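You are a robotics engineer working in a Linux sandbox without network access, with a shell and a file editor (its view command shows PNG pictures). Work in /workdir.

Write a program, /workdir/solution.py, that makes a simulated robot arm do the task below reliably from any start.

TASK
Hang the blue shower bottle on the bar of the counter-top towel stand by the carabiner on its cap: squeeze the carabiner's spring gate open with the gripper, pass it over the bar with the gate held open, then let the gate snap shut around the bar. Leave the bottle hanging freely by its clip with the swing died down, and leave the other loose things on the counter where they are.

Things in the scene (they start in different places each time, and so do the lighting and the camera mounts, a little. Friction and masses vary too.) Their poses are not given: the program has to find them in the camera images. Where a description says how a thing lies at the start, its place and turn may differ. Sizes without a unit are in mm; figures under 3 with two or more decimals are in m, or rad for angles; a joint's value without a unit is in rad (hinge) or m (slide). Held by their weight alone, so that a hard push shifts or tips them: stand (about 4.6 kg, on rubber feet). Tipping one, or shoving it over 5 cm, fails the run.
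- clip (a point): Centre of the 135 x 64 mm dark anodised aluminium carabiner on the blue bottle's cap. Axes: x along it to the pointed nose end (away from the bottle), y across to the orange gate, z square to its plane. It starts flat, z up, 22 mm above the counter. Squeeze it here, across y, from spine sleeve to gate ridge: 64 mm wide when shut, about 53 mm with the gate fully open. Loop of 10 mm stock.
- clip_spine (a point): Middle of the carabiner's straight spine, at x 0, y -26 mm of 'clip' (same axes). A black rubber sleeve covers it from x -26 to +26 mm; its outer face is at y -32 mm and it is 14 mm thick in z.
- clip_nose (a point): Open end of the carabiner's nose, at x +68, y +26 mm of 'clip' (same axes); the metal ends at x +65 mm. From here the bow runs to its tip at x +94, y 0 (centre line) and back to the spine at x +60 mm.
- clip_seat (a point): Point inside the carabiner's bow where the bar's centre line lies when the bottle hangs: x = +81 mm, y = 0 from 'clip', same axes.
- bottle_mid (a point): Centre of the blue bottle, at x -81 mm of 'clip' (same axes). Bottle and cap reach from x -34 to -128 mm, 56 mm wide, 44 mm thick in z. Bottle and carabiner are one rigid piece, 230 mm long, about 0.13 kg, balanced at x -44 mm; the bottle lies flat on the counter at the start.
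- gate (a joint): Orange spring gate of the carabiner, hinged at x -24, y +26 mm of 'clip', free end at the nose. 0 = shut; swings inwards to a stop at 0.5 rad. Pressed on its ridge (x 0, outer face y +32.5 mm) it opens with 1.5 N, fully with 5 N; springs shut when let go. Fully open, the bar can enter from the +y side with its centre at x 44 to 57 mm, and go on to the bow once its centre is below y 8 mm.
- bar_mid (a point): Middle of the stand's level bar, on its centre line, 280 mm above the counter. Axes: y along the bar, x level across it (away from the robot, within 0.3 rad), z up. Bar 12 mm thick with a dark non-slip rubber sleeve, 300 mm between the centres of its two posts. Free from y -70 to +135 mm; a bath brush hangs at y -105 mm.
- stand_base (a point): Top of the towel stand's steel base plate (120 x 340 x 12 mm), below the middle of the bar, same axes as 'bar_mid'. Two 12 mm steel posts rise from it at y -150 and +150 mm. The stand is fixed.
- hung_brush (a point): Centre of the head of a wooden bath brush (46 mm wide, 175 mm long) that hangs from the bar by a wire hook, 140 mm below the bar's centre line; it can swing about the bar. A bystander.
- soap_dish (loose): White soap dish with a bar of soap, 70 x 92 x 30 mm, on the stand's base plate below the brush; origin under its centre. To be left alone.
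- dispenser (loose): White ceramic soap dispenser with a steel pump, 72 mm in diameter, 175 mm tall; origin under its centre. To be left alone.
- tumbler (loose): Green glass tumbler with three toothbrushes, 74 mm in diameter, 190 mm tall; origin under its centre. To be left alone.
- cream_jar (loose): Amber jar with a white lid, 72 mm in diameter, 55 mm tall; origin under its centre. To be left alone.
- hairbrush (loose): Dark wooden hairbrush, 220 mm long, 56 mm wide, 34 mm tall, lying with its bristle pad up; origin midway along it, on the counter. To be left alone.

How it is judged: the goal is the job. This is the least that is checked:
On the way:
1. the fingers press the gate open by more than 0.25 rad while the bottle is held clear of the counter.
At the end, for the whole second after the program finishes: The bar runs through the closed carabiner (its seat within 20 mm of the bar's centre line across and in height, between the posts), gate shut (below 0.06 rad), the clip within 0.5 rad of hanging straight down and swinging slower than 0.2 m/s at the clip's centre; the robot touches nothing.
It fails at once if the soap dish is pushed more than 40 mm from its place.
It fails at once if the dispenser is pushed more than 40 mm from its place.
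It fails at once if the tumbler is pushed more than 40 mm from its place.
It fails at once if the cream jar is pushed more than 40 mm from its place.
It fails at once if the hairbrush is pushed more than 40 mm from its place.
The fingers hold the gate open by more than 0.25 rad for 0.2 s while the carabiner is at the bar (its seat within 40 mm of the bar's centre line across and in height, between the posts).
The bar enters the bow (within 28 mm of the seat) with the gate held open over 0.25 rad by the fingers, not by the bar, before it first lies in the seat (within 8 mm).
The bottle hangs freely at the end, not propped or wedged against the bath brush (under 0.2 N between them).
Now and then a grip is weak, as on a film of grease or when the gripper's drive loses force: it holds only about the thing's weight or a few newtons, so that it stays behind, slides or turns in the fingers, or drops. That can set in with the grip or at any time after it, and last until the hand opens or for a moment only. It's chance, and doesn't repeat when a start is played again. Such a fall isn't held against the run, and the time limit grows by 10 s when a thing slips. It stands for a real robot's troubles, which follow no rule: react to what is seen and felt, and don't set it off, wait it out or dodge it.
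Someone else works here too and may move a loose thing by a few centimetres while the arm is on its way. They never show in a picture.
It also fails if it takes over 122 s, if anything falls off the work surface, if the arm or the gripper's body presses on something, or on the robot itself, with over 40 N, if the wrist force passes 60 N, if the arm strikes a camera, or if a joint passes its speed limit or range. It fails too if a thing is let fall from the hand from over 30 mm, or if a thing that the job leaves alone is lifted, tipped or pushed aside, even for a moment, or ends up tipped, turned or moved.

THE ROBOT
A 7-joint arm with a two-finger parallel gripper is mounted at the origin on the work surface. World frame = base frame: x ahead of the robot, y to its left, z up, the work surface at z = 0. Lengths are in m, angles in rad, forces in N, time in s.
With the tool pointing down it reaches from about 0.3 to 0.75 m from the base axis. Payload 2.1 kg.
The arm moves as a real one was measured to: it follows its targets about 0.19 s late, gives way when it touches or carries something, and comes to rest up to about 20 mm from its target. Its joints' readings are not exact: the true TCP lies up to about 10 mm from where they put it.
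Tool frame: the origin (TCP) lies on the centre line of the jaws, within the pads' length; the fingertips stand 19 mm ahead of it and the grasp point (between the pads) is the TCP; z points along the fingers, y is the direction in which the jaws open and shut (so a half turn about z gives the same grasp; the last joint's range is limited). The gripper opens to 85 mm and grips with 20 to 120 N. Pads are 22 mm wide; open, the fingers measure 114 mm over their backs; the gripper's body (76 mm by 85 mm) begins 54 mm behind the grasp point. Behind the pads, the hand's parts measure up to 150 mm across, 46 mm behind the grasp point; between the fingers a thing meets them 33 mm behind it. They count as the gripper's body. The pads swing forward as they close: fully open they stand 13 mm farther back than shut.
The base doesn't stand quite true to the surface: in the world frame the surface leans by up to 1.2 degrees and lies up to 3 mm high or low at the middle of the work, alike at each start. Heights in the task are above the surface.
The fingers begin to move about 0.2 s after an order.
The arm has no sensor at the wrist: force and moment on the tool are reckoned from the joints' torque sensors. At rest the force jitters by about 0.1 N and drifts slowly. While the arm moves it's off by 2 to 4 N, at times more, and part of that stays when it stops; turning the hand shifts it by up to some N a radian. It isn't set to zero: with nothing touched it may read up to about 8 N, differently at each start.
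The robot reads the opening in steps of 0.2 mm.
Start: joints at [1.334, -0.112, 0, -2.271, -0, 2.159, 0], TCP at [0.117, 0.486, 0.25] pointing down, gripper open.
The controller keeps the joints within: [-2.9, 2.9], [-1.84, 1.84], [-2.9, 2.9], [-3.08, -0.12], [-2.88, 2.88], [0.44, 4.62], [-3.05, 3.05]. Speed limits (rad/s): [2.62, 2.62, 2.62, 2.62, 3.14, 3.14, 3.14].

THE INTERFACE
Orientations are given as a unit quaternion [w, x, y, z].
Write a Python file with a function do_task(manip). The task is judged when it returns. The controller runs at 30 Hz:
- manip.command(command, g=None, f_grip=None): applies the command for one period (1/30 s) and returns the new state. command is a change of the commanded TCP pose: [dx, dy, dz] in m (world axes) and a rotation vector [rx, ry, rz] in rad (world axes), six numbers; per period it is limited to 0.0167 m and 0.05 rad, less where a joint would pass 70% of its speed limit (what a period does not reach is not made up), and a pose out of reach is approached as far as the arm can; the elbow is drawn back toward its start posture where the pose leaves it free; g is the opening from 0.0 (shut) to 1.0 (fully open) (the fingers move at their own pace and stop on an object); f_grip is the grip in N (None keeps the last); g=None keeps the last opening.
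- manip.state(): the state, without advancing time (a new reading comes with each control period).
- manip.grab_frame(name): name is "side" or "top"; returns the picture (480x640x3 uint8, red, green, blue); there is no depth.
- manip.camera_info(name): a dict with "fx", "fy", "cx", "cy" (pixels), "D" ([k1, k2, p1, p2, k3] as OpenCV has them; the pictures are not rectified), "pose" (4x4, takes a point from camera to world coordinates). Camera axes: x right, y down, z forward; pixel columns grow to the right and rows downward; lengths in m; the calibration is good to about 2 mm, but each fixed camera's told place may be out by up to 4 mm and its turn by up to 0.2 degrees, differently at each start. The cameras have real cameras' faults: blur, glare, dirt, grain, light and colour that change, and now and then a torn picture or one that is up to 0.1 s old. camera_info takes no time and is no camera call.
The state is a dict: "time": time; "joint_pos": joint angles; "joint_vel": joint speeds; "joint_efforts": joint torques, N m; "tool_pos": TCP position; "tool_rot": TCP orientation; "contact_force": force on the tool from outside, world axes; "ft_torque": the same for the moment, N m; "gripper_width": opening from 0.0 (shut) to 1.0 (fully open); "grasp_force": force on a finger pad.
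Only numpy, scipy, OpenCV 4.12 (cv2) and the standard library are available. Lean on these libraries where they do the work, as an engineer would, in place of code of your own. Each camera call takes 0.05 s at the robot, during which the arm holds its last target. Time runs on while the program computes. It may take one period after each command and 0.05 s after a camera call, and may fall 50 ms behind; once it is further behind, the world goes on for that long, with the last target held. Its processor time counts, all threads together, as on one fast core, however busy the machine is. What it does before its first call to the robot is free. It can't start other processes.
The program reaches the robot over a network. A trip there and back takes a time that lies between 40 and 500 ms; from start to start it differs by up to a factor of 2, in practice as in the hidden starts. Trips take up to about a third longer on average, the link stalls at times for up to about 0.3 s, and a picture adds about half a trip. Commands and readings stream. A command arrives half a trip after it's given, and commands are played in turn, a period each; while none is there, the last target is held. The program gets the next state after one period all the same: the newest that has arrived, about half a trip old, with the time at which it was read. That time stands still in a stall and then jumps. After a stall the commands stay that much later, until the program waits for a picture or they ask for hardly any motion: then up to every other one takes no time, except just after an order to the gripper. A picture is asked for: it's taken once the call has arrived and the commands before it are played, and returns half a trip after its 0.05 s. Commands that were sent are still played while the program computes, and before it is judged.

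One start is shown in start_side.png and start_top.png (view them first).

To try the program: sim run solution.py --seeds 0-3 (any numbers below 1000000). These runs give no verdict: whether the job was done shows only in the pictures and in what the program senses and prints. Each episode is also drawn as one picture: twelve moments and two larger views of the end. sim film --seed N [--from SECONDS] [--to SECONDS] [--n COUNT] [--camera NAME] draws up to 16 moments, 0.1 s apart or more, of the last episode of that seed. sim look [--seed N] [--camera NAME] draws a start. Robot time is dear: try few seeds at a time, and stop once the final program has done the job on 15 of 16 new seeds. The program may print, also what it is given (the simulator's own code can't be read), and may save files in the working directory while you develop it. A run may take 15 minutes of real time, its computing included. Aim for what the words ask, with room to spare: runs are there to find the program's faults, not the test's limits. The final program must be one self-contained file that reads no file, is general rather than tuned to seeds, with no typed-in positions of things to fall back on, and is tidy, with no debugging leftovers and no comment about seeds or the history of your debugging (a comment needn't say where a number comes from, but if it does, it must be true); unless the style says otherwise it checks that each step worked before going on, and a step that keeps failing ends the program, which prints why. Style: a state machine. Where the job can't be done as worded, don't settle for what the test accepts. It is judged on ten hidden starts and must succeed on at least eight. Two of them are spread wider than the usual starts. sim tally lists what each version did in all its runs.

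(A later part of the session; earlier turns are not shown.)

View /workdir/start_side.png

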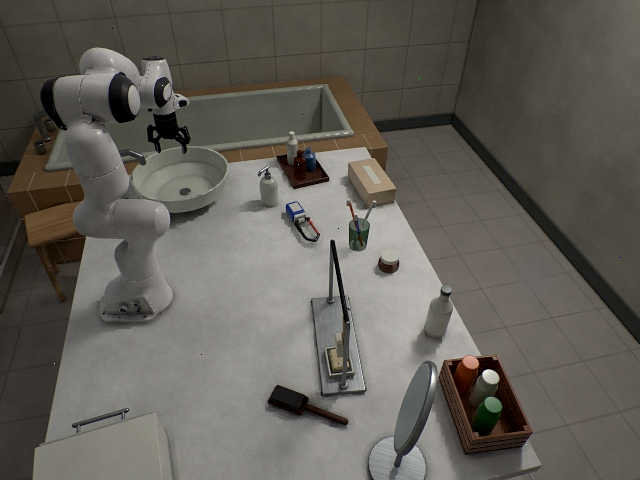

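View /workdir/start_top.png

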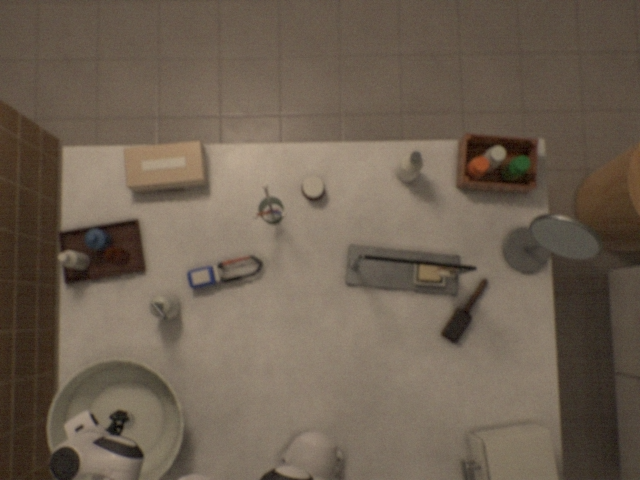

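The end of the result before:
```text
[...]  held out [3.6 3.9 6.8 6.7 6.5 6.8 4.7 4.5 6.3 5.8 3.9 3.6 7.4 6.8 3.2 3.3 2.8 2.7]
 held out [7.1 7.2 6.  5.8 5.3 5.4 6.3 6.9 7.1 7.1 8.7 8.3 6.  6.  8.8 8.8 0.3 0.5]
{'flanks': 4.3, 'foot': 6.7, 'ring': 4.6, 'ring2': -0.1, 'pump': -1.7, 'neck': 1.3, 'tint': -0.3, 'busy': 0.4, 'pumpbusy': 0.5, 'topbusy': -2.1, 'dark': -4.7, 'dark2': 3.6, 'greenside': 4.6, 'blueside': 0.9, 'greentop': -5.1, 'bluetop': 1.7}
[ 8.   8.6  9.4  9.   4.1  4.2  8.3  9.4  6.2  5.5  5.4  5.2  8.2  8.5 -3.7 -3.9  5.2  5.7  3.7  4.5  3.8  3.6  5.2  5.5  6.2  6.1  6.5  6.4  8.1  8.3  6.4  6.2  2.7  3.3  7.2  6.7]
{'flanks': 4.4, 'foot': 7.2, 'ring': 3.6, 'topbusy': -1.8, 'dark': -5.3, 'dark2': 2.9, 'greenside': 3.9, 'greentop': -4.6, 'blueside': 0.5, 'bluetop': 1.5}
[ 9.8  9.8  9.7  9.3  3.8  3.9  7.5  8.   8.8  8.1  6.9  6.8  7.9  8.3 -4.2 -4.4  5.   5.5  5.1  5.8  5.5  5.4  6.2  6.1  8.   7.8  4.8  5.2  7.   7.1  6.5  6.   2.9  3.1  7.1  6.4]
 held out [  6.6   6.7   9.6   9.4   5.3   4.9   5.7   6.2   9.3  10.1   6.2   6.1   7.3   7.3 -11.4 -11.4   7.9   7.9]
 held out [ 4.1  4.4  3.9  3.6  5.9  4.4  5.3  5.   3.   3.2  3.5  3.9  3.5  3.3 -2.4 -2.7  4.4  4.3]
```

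```bash
cd /workdir; export OMP_NUM_THREADS=1 OPENBLAS_NUM_THREADS=1; python3 - <<'E'
s=open("solution.py").read()
a=s.index("    round_thing = (sum(outline"); b=s.index("# ---------------------------------------------------------------- planning")
s=s[:a]+'''    left, right, foot = outline(side, *flanks, arc(-2.9, -.25, 7, .004))
    ring, = outline(top, arc(0, 2 * np.pi, 17, .02))
    round_thing = 3 * (left + right) + 6 * foot + 4 * ring

    side_light, top_light = (view.image[..., LIGHT] for view in views)
    side_grain = soft(np.abs(detail(soft(side_light, .8), 2)) * ~side.camera.mask(hidden, grow=3), 2)
    top_grain = soft(np.abs(detail(top_light, 3)) * ~top.camera.mask(hidden, grow=3), 3)
    dark_pump = (at(top, -detail(top_light, 5), 0, 0, .145) / .06).clip(-1, 1)
    dark_neck = ((at(side, side_light, 0, -.03, .1) - at(side, soft(side_light, 1), 0, 0, .14)) / .2).clip(-1, 1)
    dispenser = (4 * dark_pump + 3 * dark_neck + 3.5 * (50 * at(top, top_grain, 0, 0, .13)).clip(0, 1)
                 - 100 * at(side, side_grain, 0, -.03, .05))
    green = at(side, soft(-detail(side.image[..., ORANGE], 20), 3), 0, 0, .05).clip(-.1, .1)
    dark_glass = at(side, soft(-detail(side_light, 25), 3), 0, 0, .05).clip(0, .2)
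    tumbler = 40 * green + 15 * dark_glass
    cells = [peaks(soft(round_thing + cue, .8), 3, 1)[0] for cue in (dispenser, tumbler)]
    return apply(COUNTER, [(xs[i], ys[j], 0) for j, i in cells])


'''+s[b:]
s=s.replace('"""Places on the counter that look like the dispenser or the tumbler, the two tall loose things."""','"""Where the two tall loose things stand: the dispenser and the tumbler."""')
s=s.replace("np.arange(.2, .82, .004)","np.arange(.2, .85, .004)")
# hanging from either side
s=s.replace('''    Swing is the turn about the bar away from hanging straight.  Twist is the turn about the
    clip's length; it takes the hand past the post on the robot's side.
    """
    place: float''','''    Swing is the turn about the bar away from hanging straight.  Twist is the turn about the
    clip's length; it takes the hand past the post, on the robot's side (+1) or the far side (-1).
    """
    side: int
    place: float''')
s=s.replace('''    def clip(self, stand, bar, lowered=0.0):''','''    @property
    def gate_below(self):
        return (self.side > 0) != self.face_down

    def clip(self, stand, bar, lowered=0.0):''')
s=s.replace("threading_twist = self.twist if self.face_down else max(self.twist, .5)","threading_twist = max(self.twist, .5) if self.gate_below else min(self.twist, .35)")
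s=s.replace("rot = turn([0, swing, 0]) @ turn([0, 0, twist]) @ NOSE_UP","rot = turn([0, self.side * swing, 0]) @ turn([0, 0, self.side * twist]) @ NOSE_UP")
s=s.replace('''itertools.product((-.02, .01, .04, .07), (.2, .35, .5, .65, .8), (.15, .3, .45))]''','''itertools.product((1, -1), (-.025, .0, .03), (.2, .35, .5, .65), (.15, .3, .45))]''')
s=s.replace('''    merit = [min(r, 1) + .05 * min(r, 1.5) - .5 * o.swing - .2 * o.twist - .5 * abs(o.place - .02)
             for r, o in zip(room, options)]''','''    merit = [min(r, .9) + .1 * min(r, 1.5) - .5 * o.swing - .4 * o.twist - .1 * (not o.gate_below)
             for r, o in zip(room, options)]''')
s=s.replace("(66, -1), (78, 0)","(66, -1), (76, 0)")
s=s.replace("for tilt in (.35, .45, .2, 0, -.2) if face_down else (0, .2, -.2, .4, -.4):","for tilt in (.2, 0, .35, -.2, -.4):")
s=s.replace("merit += min(rooms.min(), room, 1) - min(room, 1)","merit += min(rooms.min(), room, .9) - min(room, .9)")
s=s.replace("if max(plans)[0] > .6:","if max(plans)[0] > .5:")
open("solution.py","w").write(s)
s=open("t_survey.py").read()
s=s.replace('placed(S,STAND),2,160) for v in V]','[("u",apply(pose(pos=u),drum(36,0,110)[0]),0) for u in U],1,300) for v in V]')
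open("t_survey.py","w").write(s)
E
python3 t_survey.py | sed 's/\[.*\] \[/[/' | awk 'NR%2'; python3 t_plan.py
```

View /workdir/pics/z.png

```text
0 0.54 0.90 0.89 0.78 [0.508 0.456 0.792 0.108] 0.9
1 0.60 0.92 0.87 0.74 [0.496 0.488 0.76  0.072] 0.67
2 0.57 0.87 0.81 0.76 [0.516 0.432 0.768 0.092] 0.62
3 0.49 0.81 0.64 0.76 [0.536 0.428 0.764 0.112] 0.73
4 0.47 0.82 0.65 0.78 [0.524 0.472 0.756 0.08 ] 0.6
5 0.58 0.93 0.78 0.70 [0.472 0.504 0.768 0.068] 0.61
6 0.57 0.88 0.81 0.76 [0.524 0.456 0.744 0.144] 0.66
7 0.54 0.89 0.82 0.75 [0.464 0.444 0.816 0.116] 0.7
8 0.50 0.83 0.87 0.85 [0.588 0.372 0.784 0.144] 0.75
9 0.53 0.83 0.83 0.82 [0.532 0.468 0.804 0.064] 0.8
10 0.59 0.94 0.86 0.75 [0.508 0.428 0.8   0.028] 0.75
11 0.50 0.93 0.82 0.81 [0.344 0.396 0.776 0.144] 0.74
12 0.59 0.92 0.84 0.75 [0.38  0.572 0.792 0.068] 0.68
13 0.55 0.91 0.76 0.64 [0.496 0.416 0.492 0.4  ] 0.79
14 0.52 0.91 0.86 0.83 [0.488 0.416 0.784 0.164] 0.73
15 0.57 0.90 0.82 0.85 [0.48  0.376 0.748 0.068] 0.64
16 0.60 0.88 0.88 0.74 [0.504 0.452 0.756 0.092] 0.71
17 0.57 0.92 0.77 0.79 [0.524 0.428 0.784 0.124] 0.66
0 room 0.61 tilt 0.2 True Hanging(side=-1, place=-0.025, twist=0.5, swing=0.45, face_down=0) 0.61 [ 0.374  0.241 -0.233 -2.328 -1.331  1.832  0.699] top 0.3 0.63 0.06 0.01
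1 room 0.83 tilt 0 False Hanging(side=1, place=-0.025, twist=0.65, swing=0.15, face_down=0) 0.83 [ 0.693  0.157 -0.132 -1.924 -0.696  1.44   0.97 ] top 0.36 0.26 0.06 0.01
2 room 0.83 tilt 0 False Hanging(side=1, place=-0.025, twist=0.65, swing=0.3, face_down=0) 0.83 [ 0.825  0.163 -0.131 -1.911 -0.649  1.392  1.024] top 0.42 0.66 0.06 0.02
3 room 0.91 tilt 0.2 False Hanging(side=1, place=-0.025, twist=0.5, swing=0.3, face_down=0) 0.91 [-0.404 -0.43   0.17  -2.682 -1.576  2.42   0.825] top 0.38 0.13 0.06 0.01
4 room 0.83 tilt 0 False Hanging(side=1, place=-0.025, twist=0.65, swing=0.3, face_down=0) 0.83 [ 0.924  0.312 -0.228 -1.715 -0.604  1.348  0.985] top 0.31 0.68 0.06 0.01
5 room 1.09 tilt 0.2 False Hanging(side=1, place=-0.025, twist=0.65, swing=0.3, face_down=0) 1.09 [ 0.97   0.061 -0.054 -2.068 -0.741  1.437  1.139] top 0.36 0.13 0.06 0.01
6 room 0.64 tilt 0 False Hanging(side=1, place=-0.025, twist=0.5, swing=0.3, face_down=0) 0.64 [-0.524 -0.662  0.334 -2.827 -1.171  2.279  0.584] top 0.39 0.65 0.06 0.01
7 room 0.83 tilt 0 False Hanging(side=1, place=-0.025, twist=0.65, swing=0.15, face_down=0) 0.83 [-0.191 -0.649  0.346 -2.75  -0.804  1.947  0.608] top 0.38 0.26 0.06 0.01
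8 room 0.83 tilt 0 False Hanging(side=1, place=-0.025, twist=0.65, swing=0.15, face_down=0) 0.83 [ 1.038  0.017 -0.015 -2.097 -0.708  1.469  0.997] top 0.31 0.66 0.06 0.01
9 room 0.64 tilt 0 True Hanging(side=1, place=-0.025, twist=0.5, swing=0.3, face_down=0) 0.64 [-0.225 -0.753  0.358 -2.884 -1.059  2.199 -2.583] top 0.46 0.35 0.06 0.03
10 room 1.09 tilt 0.2 False Hanging(side=1, place=-0.025, twist=0.65, swing=0.3, face_down=0) 1.09 [ 0.564 -0.136  0.124 -2.311 -0.841  1.59   1.055] top 0.36 0.13 0.06 0.01
11 room 0.71 tilt 0 False Hanging(side=1, place=-0.025, twist=0.65, swing=0.45, face_down=0) 0.71 [ 1.044  0.195 -0.121 -1.844 -0.475  1.23   1.204] top 0.42 0.65 0.06 0.02
12 room 0.83 tilt 0 False Hanging(side=1, place=-0.025, twist=0.65, swing=0.45, face_down=0) 0.83 [ 1.011  0.314 -0.219 -1.706 -0.569  1.309  1.033] top 0.42 0.66 0.06 0.02
13 room 0.99 tilt 0.2 False Hanging(side=1, place=-0.025, twist=0.5, swing=0.3, face_down=0) 0.99 [-0.662 -0.639  0.136 -2.844 -1.585  2.512  0.76 ] top 0.39 0.13 0.06 0.01
14 room 0.94 tilt 0.2 False Hanging(side=1, place=-0.025, twist=0.5, swing=0.3, face_down=0) 0.94 [-0.321 -0.241  0.053 -2.504 -1.766  2.529  0.857] top 0.52 0.13 0.06 0.03
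15 room 0.83 tilt 0 False Hanging(side=1, place=-0.025, twist=0.65, swing=0.3, face_down=0) 0.83 [ 0.689  0.001 -0.001 -2.108 -0.648  1.401  1.067] top 0.42 0.66 0.06 0.02
16 room 0.83 tilt 0 False Hanging(side=1, place=-0.025, twist=0.65, swing=0.15, face_down=0) 0.83 [-0.138 -0.078  0.073 -2.265 -1.107  2.058  0.631] top 0.32 0.64 0.06 0.01
17 room 0.86 tilt 0.2 False Hanging(side=1, place=-0.025, twist=0.5, swing=0.3, face_down=0) 0.86 [ 0.377 -0.302  0.273 -2.546 -1.073  1.79   0.926] top 0.32 0.12 0.06 0.01
0 room 1.09 tilt 0.2 True Hanging(side=-1, place=-0.025, twist=0.5, swing=0.45, face_down=1) 1.11 [ 0.091  0.065 -0.07  -2.159 -1.229  1.853  0.283] top 0.32 0.13 0.06 0.01
1 room 0.73 tilt 0.35 False Hanging(side=1, place=-0.025, twist=0.65, swing=0.45, face_down=1) 0.73 [ 1.112  0.564 -0.421 -1.907 -0.86   1.576  1.136] top 0.42 0.66 0.06 0.02
2 room 0.71 tilt 0.35 False Hanging(side=1, place=-0.025, twist=0.65, swing=0.45, face_down=1) 0.71 [ 1.232  0.59  -0.415 -1.863 -0.799  1.519  1.145] top 0.42 0.73 0.07 0.02
3 room 0.83 tilt 0 True Hanging(side=-1, place=-0.025, twist=0.65, swing=0.45, face_down=1) 0.83 [ 0.298  0.509 -0.397 -1.531 -0.818  1.932  0.047] top 0.36 0.68 0.06 0.01
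4 room 0.38 tilt 0.2 False Hanging(side=1, place=0.0, twist=0.65, swing=0.45, face_down=1) 0.38 [ 1.176  0.876 -0.434 -1.368 -0.608  1.313  0.973] top 0.42 0.69 0.07 0.02
5 room 0.74 tilt 0.35 False Hanging(side=1, place=-0.025, twist=0.65, swing=0.45, face_down=1) 0.74 [ 1.365  0.595 -0.397 -1.84  -0.74   1.456  1.163] top 0.42 0.69 0.07 0.02
6 room 0.83 tilt 0 True Hanging(side=-1, place=0.0, twist=0.65, swing=0.3, face_down=1) 0.83 [ 0.192  0.23  -0.221 -1.878 -0.949  1.863  0.217] top 0.31 0.67 0.06 0.01
7 room 0.83 tilt 0 True Hanging(side=-1, place=-0.025, twist=0.65, swing=0.15, face_down=1) 0.83 [ 0.324  0.287 -0.26  -1.789 -0.832  1.68   0.304] top 0.31 0.53 0.06 0.01
8 room 0.79 tilt 0.35 False Hanging(side=1, place=-0.025, twist=0.65, swing=0.45, face_down=1) 0.79 [ 1.542  0.435 -0.356 -2.078 -0.903  1.577  1.22 ] top 0.36 0.68 0.06 0.01
9 room 0.70 tilt 0 True Hanging(side=-1, place=-0.025, twist=0.65, swing=0.15, face_down=1) 0.83 [ 0.362  0.185 -0.18  -1.934 -0.957  1.851  0.243] top 0.48 0.35 0.06 0.03
10 room 0.76 tilt 0.35 False Hanging(side=1, place=-0.025, twist=0.65, swing=0.45, face_down=1) 0.76 [ 1.142  0.394 -0.33  -2.137 -0.917  1.568  1.247] top 0.42 0.67 0.06 0.02
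11 room -0.35 tilt 0.2 False Hanging(side=1, place=0.0, twist=0.5, swing=0.15, face_down=1) -0.35 [ 1.317  0.799 -0.353 -1.445 -0.502  1.169  1.133] top 0.42 0.63 0.06 0.02
12 room 0.08 tilt 0.2 False Hanging(side=1, place=-0.025, twist=0.65, swing=0.45, face_down=1) 0.08 [ 1.244  0.819 -0.414 -1.454 -0.602  1.308  1.027] top 0.42 0.64 0.06 0.02
13 room 0.83 tilt 0 True Hanging(side=-1, place=-0.025, twist=0.65, swing=0.15, face_down=1) 0.83 [ 0.02   0.305 -0.282 -1.789 -0.947  1.945  0.14 ] top 0.32 0.66 0.06 0.01
14 room 0.83 tilt 0 True Hanging(side=-1, place=-0.025, twist=0.65, swing=0.45, face_down=1) 0.83 [ 0.339  0.647 -0.437 -1.352 -0.751  2.017 -0.09 ] top 0.48 0.65 0.06 0.02
15 room 0.67 tilt 0.35 False Hanging(side=1, place=-0.025, twist=0.65, swing=0.45, face_down=1) 0.67 [ 1.189  0.443 -0.343 -2.062 -0.826  1.506  1.243] top 0.42 0.65 0.06 0.02
16 room 0.81 tilt 0.35 False Hanging(side=1, place=-0.025, twist=0.65, swing=0.45, face_down=1) 0.81 [ 0.297  0.188 -0.169 -2.426 -1.676  1.966  1.299] top 0.3 0.67 0.06 0.01
17 room 0.82 tilt 0.35 False Hanging(side=1, place=-0.025, twist=0.65, swing=0.45, face_down=1) 0.82 [ 0.948  0.142 -0.14  -2.487 -1.26   1.72   1.328] top 0.3 0.53 0.06 0.01
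```

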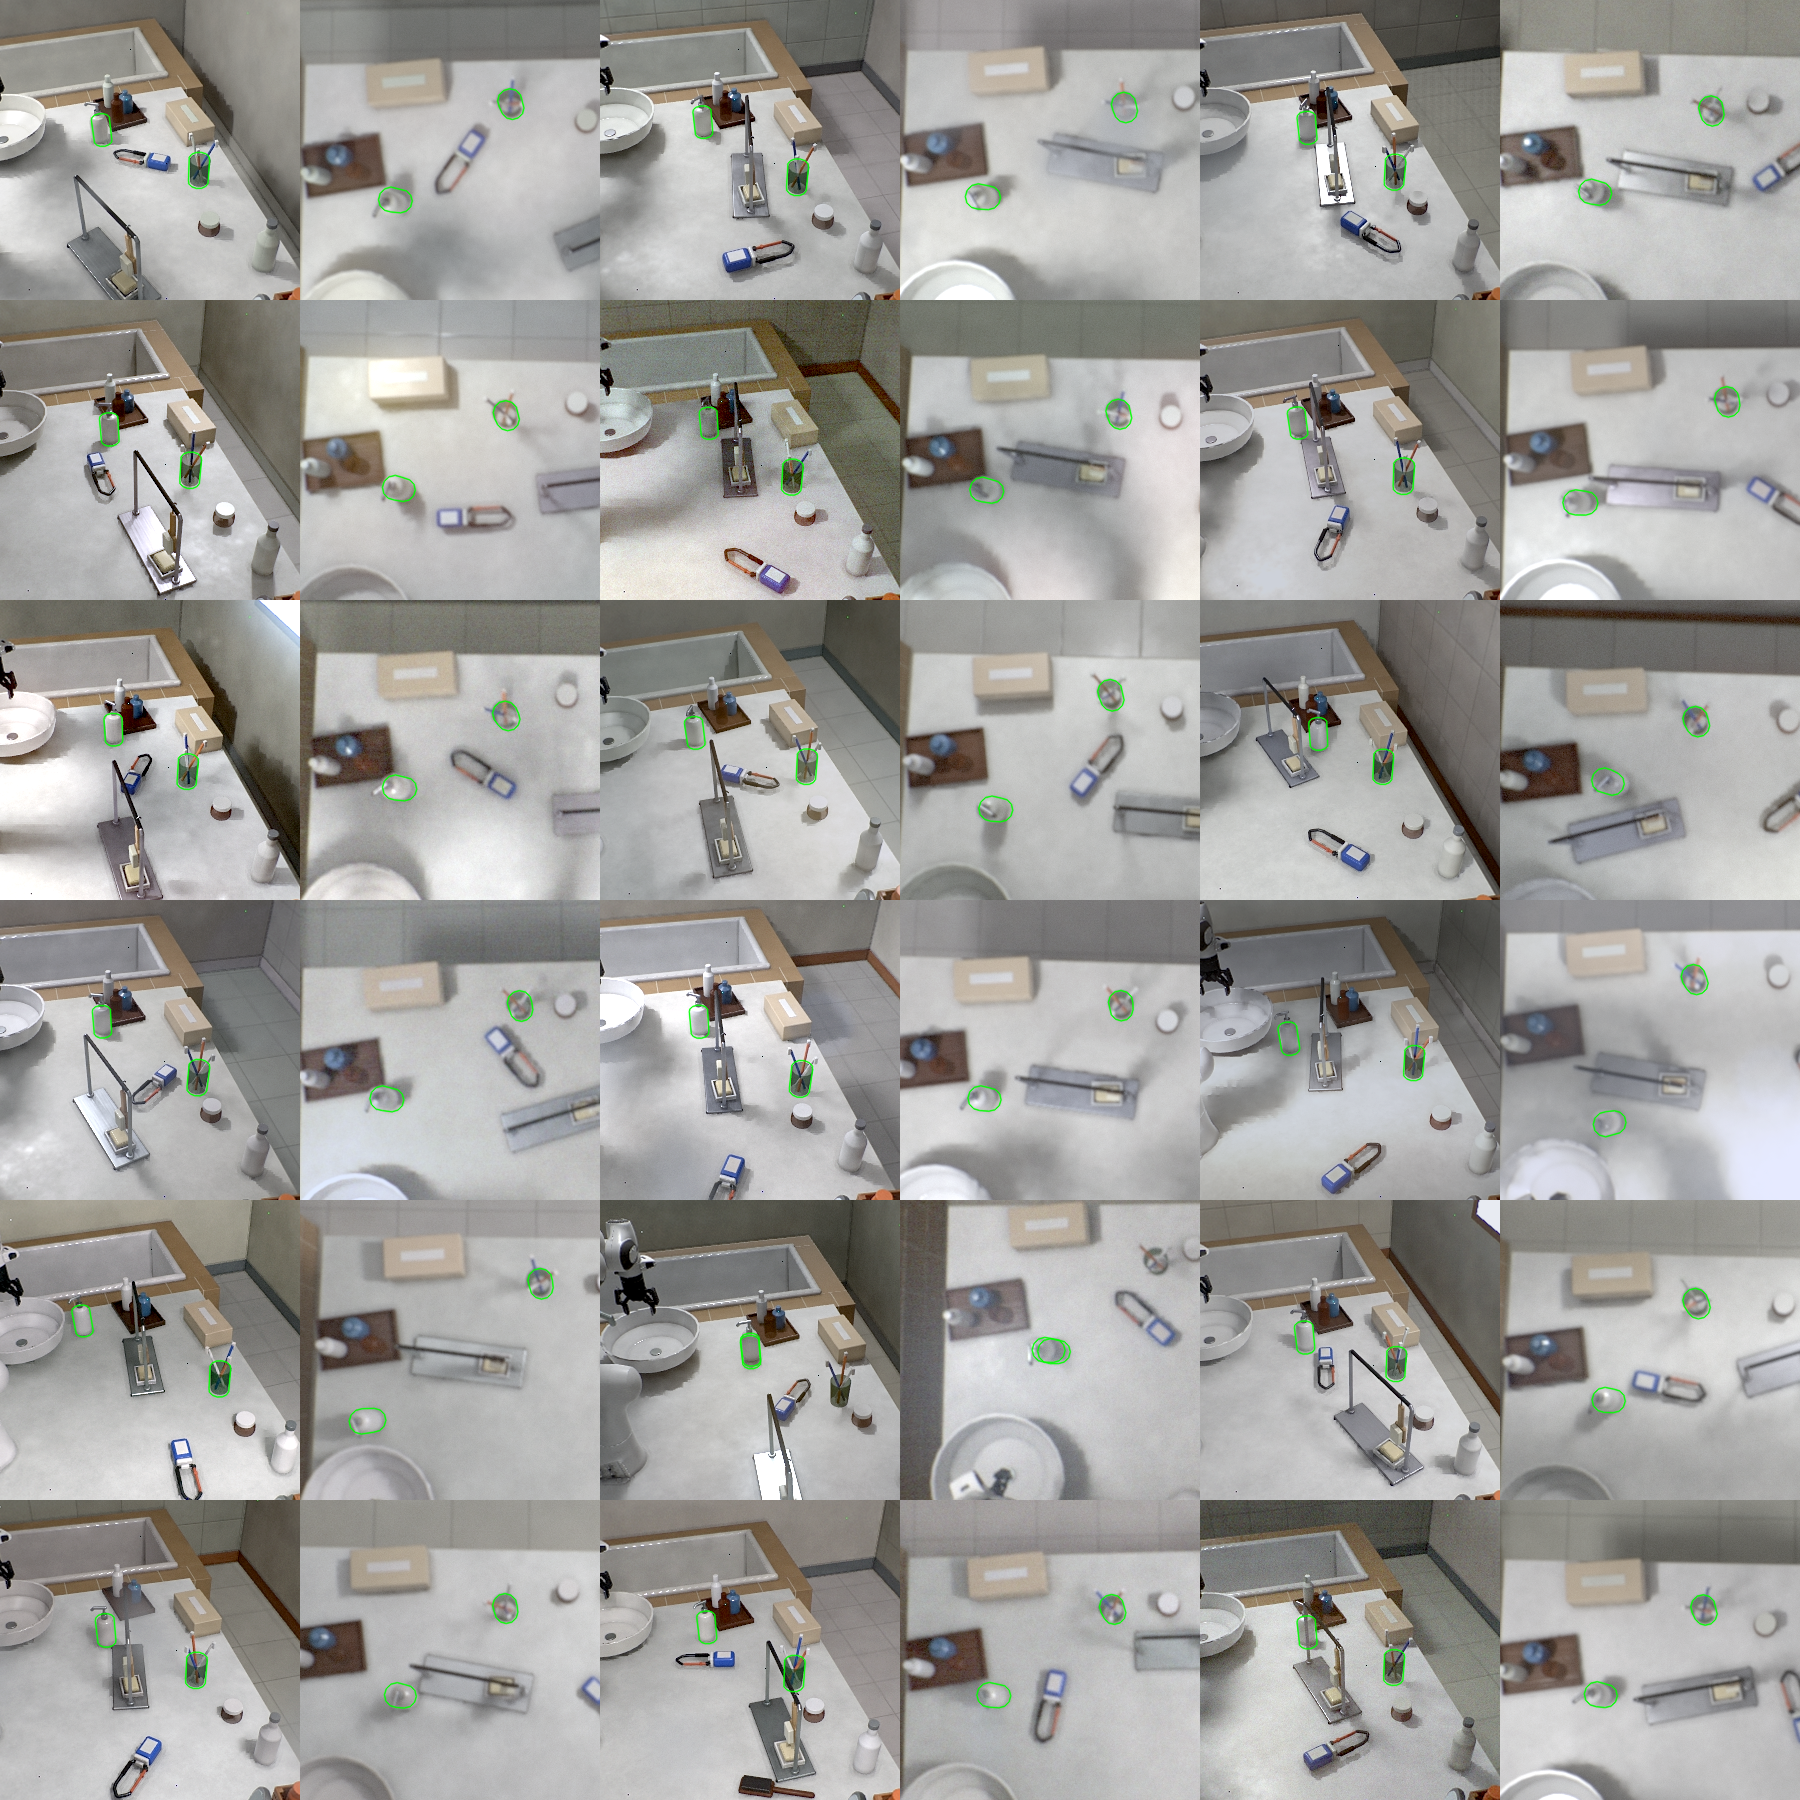

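```bash
cd /workdir; python3 - <<'E'
s=open("solution.py").read()
s=s.replace('''    cells = [peaks(soft(round_thing + cue, .8), 3, 1)[0] for cue in (dispenser, tumbler)]
    return apply(COUNTER, [(xs[i], ys[j], 0) for j, i in cells])
''','''    places = []
    for cue in (dispenser, tumbler):
        i, j = cv2.minMaxLoc(soft(round_thing + cue, .8))[3]
        places.append((xs[i], ys[j], 0))
        round_thing[np.hypot(xs - xs[i], ys[:, None] - ys[j]) < .07] = -10
    return apply(COUNTER, places)
''')
open("solution.py","w").write(s)
E
cat > wrap.py <<'E'

# ---- development wrapper
np.set_printoptions(precision=1,suppress=True,linewidth=200,legacy="1.25")
def _snap(j):
    return dict(stand=j.stand,clip=j.clip,grip=j.grip,shift=j.arm.shift.copy(),goal=j.arm.goal,hanging=None if j.hanging is None else dict(vars(j.hanging)),uprights=j.uprights,cams=[c.pose.copy() for c in j.cameras],tilt=j.tilt,turned=j.turned)
def do_task(m0):
    import functools
    m=Rec(m0); j=Job(m); goals=[]
    st=Arm.step
    def step(self,goal,*a,**k):
        st(self,goal,*a,**k); goals.append((goal,self.bias.copy(),self.shift.copy(),self.sent,self.rest_force))
    Arm.step=step
    def wrap(name):
        f=getattr(Job,name)
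        @functools.wraps(f)
        def g(self,*a):
            k=len(m.log); nf=len(m.frames)
            try: return f(self,*a)
            finally:
                a_=self.arm; x=f"{a_.state['time']:5.1f} {name:9s} w {a_.width*1e3:.1f} err {pose_error(a_.goal,a_.tool)*1e3} shift {a_.shift*1e3}"
                if len(m.log)>k: x+=f" F {max(norm(s['contact_force']-g_[4]) for (c,g,s),g_ in zip(m.log[k:],goals[k:])):.1f}"
                if name=="sight": x+=f" tilt {self.tilt} lag {a_.lag}"
                if name=="carry": x+=f" {tuple(vars(self.hanging).values())}"
                if name in("aim","confirm"): x+=f" grip {pose_error(inv(nominal_grip(self.tilt,self.turned,self.hanging.face_down))@self.grip,np.eye(4))*1e3}"
                if name in("thread","confirm","lower"): x+=f" bar {self.bar_in_clip()}"
                print(x); m.notes.append((name,k,len(m.log),nf,len(m.frames),_snap(self)))
        setattr(Job,name,g)
    for n in "survey approach sight grasp carry aim thread confirm lower release watch search back_out put_down rise inspect park topple regain".split():
        if hasattr(Job,n): wrap(n)
    if "HOOK" in globals(): HOOK(j,m)
    try: j.run()
    finally: m.notes.append(("goals",goals)); m.save()
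E
cat > go.sh <<'E'
#!/bin/bash
# usage: go.sh seeds [hookfile]
cat solution.py rec.py wrap.py $2 > run.py
sim run run.py --seeds $1 > last.log 2>&1
python3 - <<'P'
import re,os
seed=None
for l in open("last.log"):
    m=re.match(r"seed (\d+):",l)
    if m: seed=m.group(1)
    m=re.search(r"LOG (\S+)",l)
    if m: os.rename(m.group(1),f"logs/r{seed}.pkl")
    else: print(l,end="")
P
E
chmod +x go.sh; ./go.sh 1,3
```

```text
seed 1: ran (49.96 s, 3.81 s of it while the program computed)
  peaks (forces smoothed over 0.04 s; joint_speed as a share of its limit): {'wrist_N': 14.11, 'joint_speed': 0.31}
  printed:
      0.8 survey    w 85.1 err [ 0.   0.1  2.1  3.9 -0.9 -0. ] shift [0. 0. 0.]
      6.3 approach  w 85.1 err [  0.7   1.4   7.9  16.7  -8.4 -19. ] shift [0. 0. 0.] F 8.4
      7.3 sight     w 85.1 err [  0.2  -1.    9.5  -2.  -11.5 -17.5] shift [-9.2  2.4 12.5] tilt 0.2 lag 15
     13.4 grasp     w 51.7 err [ -6.   -1.1 -10.5  -3.7  12.1   3.6] shift [-9.2  2.4 12.5] F 18.2
     18.6 carry     w 51.7 err [-6.2 -3.9  6.  -4.   1.2  4.8] shift [-9.2  2.4 12.5] F 12.9 (-1, -0.025, 0.5, 0.45, False)
     19.7 aim       w 51.7 err [-6.6 -3.9  6.  -2.8  2.2  3.6] shift [-7.6 12.3 -3.3] grip [  -6.1    0.6    1.   -15.6    6.3 -126. ]
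     29.7 thread    w 51.7 err [-0.7  0.8 -1.6  6.6  2.5 -9. ] shift [-7.6 12.3 -3.3] F 4.3 bar [66.  -2.7]
     30.7 confirm   w 51.7 err [-0.7  0.8 -1.6  6.5  2.6 -8.9] shift [-6.4 12.1 -7.5] grip [  -5.9    1.1    3.2  -46.3    3.6 -155.7] bar [67.7  2.1]
     38.3 lower     w 51.7 err [ 0.3 -0.5 -3.6 10.2 -8.   5.5] shift [-6.4 12.1 -7.5] F 5.3 bar [72.7 -2.4]
     42.1 release   w 85.1 err [-0.9  1.7  1.5 -1.1 10.2 -5. ] shift [-6.4 12.1 -7.5] F 5.6
     48.3 watch     w 85.1 err [ 0.   1.   0.4  4.9 11.4 -2.3] shift [-6.4 12.1 -7.5] F 1.3
seed 3: ran (55.5 s, 2.75 s of it while the program computed)
  peaks (forces smoothed over 0.04 s; joint_speed as a share of its limit): {'wrist_N': 5.49, 'joint_speed': 0.26}; upsets: ['bottle was moved 25 mm at 5.2 s']
  printed:
      1.2 survey    w 85.1 err [ 0.   0.2  2.1  4.  -0.9 -0. ] shift [0. 0. 0.]
      6.8 approach  w 85.1 err [  3.5  -0.2   4.5   3.7 -28.2 -10.2] shift [0. 0. 0.] F 4.9
      8.4 sight     w 85.1 err [  2.8  -0.6   5.9   1.7 -26.6 -10.2] shift [-4.6 -2.8 -3.4] tilt 0.2 lag 20
     14.8 grasp     w 49.2 err [-1.7 -0.5 -1.5 -2.1  4.9  2.2] shift [-4.6 -2.8 -3.4] F 6.8
     20.5 carry     w 49.2 err [-6.2 -0.5  6.8 -2.7  5.1  2.5] shift [-4.6 -2.8 -3.4] F 7.4 (1, -0.025, 0.5, 0.3, False)
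     22.1 aim       w 49.2 err [-6.6 -0.2  6.2  2.2  3.6 -2. ] shift [-2.8 -1.6 -2.8] grip [-0.7 -0.8 -5.2 55.7 76.6  2.7]
     31.4 thread    w 49.2 err [-1.4 -0.7  0.2  1.8 -1.2  2. ] shift [-2.8 -1.6 -2.8] F 3.0 bar [64.6 -1.5]
     33.0 confirm   w 49.2 err [-1.4 -0.9  0.1  1.8 -1.1  1.4] shift [-3.2 -0.2 -0.8] grip [-1.3 -0.6 -7.3 66.8 78.2 -4.7] bar [64.9 -0.1]
     40.9 lower     w 49.2 err [-0.5 -0.5 -3.  10.  -5.7 -4. ] shift [-3.2 -0.2 -0.8] F 3.6 bar [73.  -0.1]
     45.0 release   w 85.1 err [-6.3  4.8  5.7 -5.5 -8.1 -0.1] shift [-3.2 -0.2 -0.8] F 4.0
     53.7 watch     w 85.1 err [-5.7  3.4  3.7 -1.5 -4.1 -0.9] shift [-3.2 -0.2 -0.8] F 1.4
seed 1 drawn, picture: /workdir/pics/film_21_1.png
seed 3 drawn, picture: /workdir/pics/film_21_3.png
2 run
```

View /workdir/pics/film_21_1.png

View /workdir/pics/film_21_3.png

```bash
cd /workdir; cat > show.py <<'E'
from dev import *
import sys
from plot import plot
def load(seed):
    L=pickle.load(open(f"logs/r{seed}.pkl","rb")); return L
if __name__=="__main__":
  out=[]
  for seed in sys.argv[1].split(","):
    L=load(seed); cams=[Camera(c,L["info"][c]) for c in("side","top")]
    for n in L["notes"][:-1]:
        name,k0,k1,f0,f1,s=n
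        if name=="survey" or f1==f0 or (len(sys.argv)>2 and name not in sys.argv[2].split(",")): continue
        for c,P in zip(cams,s["cams"]): c.pose=P
        for f in range(f0,min(f1,f0+(2 if name=="watch" else 4))):
            cn,fr,st,_=L["frames"][f]; c=cams[cn=="top"]; T=pose(pos=s["shift"])@tp(st); w=st["gripper_width"]*.085
            if name in("sight","search"): parts=placed(T,hand_parts(w)+WRIST_CAP[1:])+placed(s["clip"],bottle_parts()); ctr=s["clip"][:3,3]+[0,0,.07]
            elif name=="watch": parts=[]; ctr=apply(s["stand"],[[0,0,.2]])[0]
            else: parts=placed(T,hand_parts(w)+placed(s["grip"],bottle_parts(.5)))+placed(s["stand"],STAND[3:4]); ctr=(T@s["grip"])[:3,3]
            im=overlay(c,fr,parts,3,130,ctr); cv2.putText(im,f"{seed} {name}",(3,14),0,.5,(0,0,255)); out.append(im)
  sheet(out,4)
E
python3 show.py 1,3
```

View /workdir/pics/z.png

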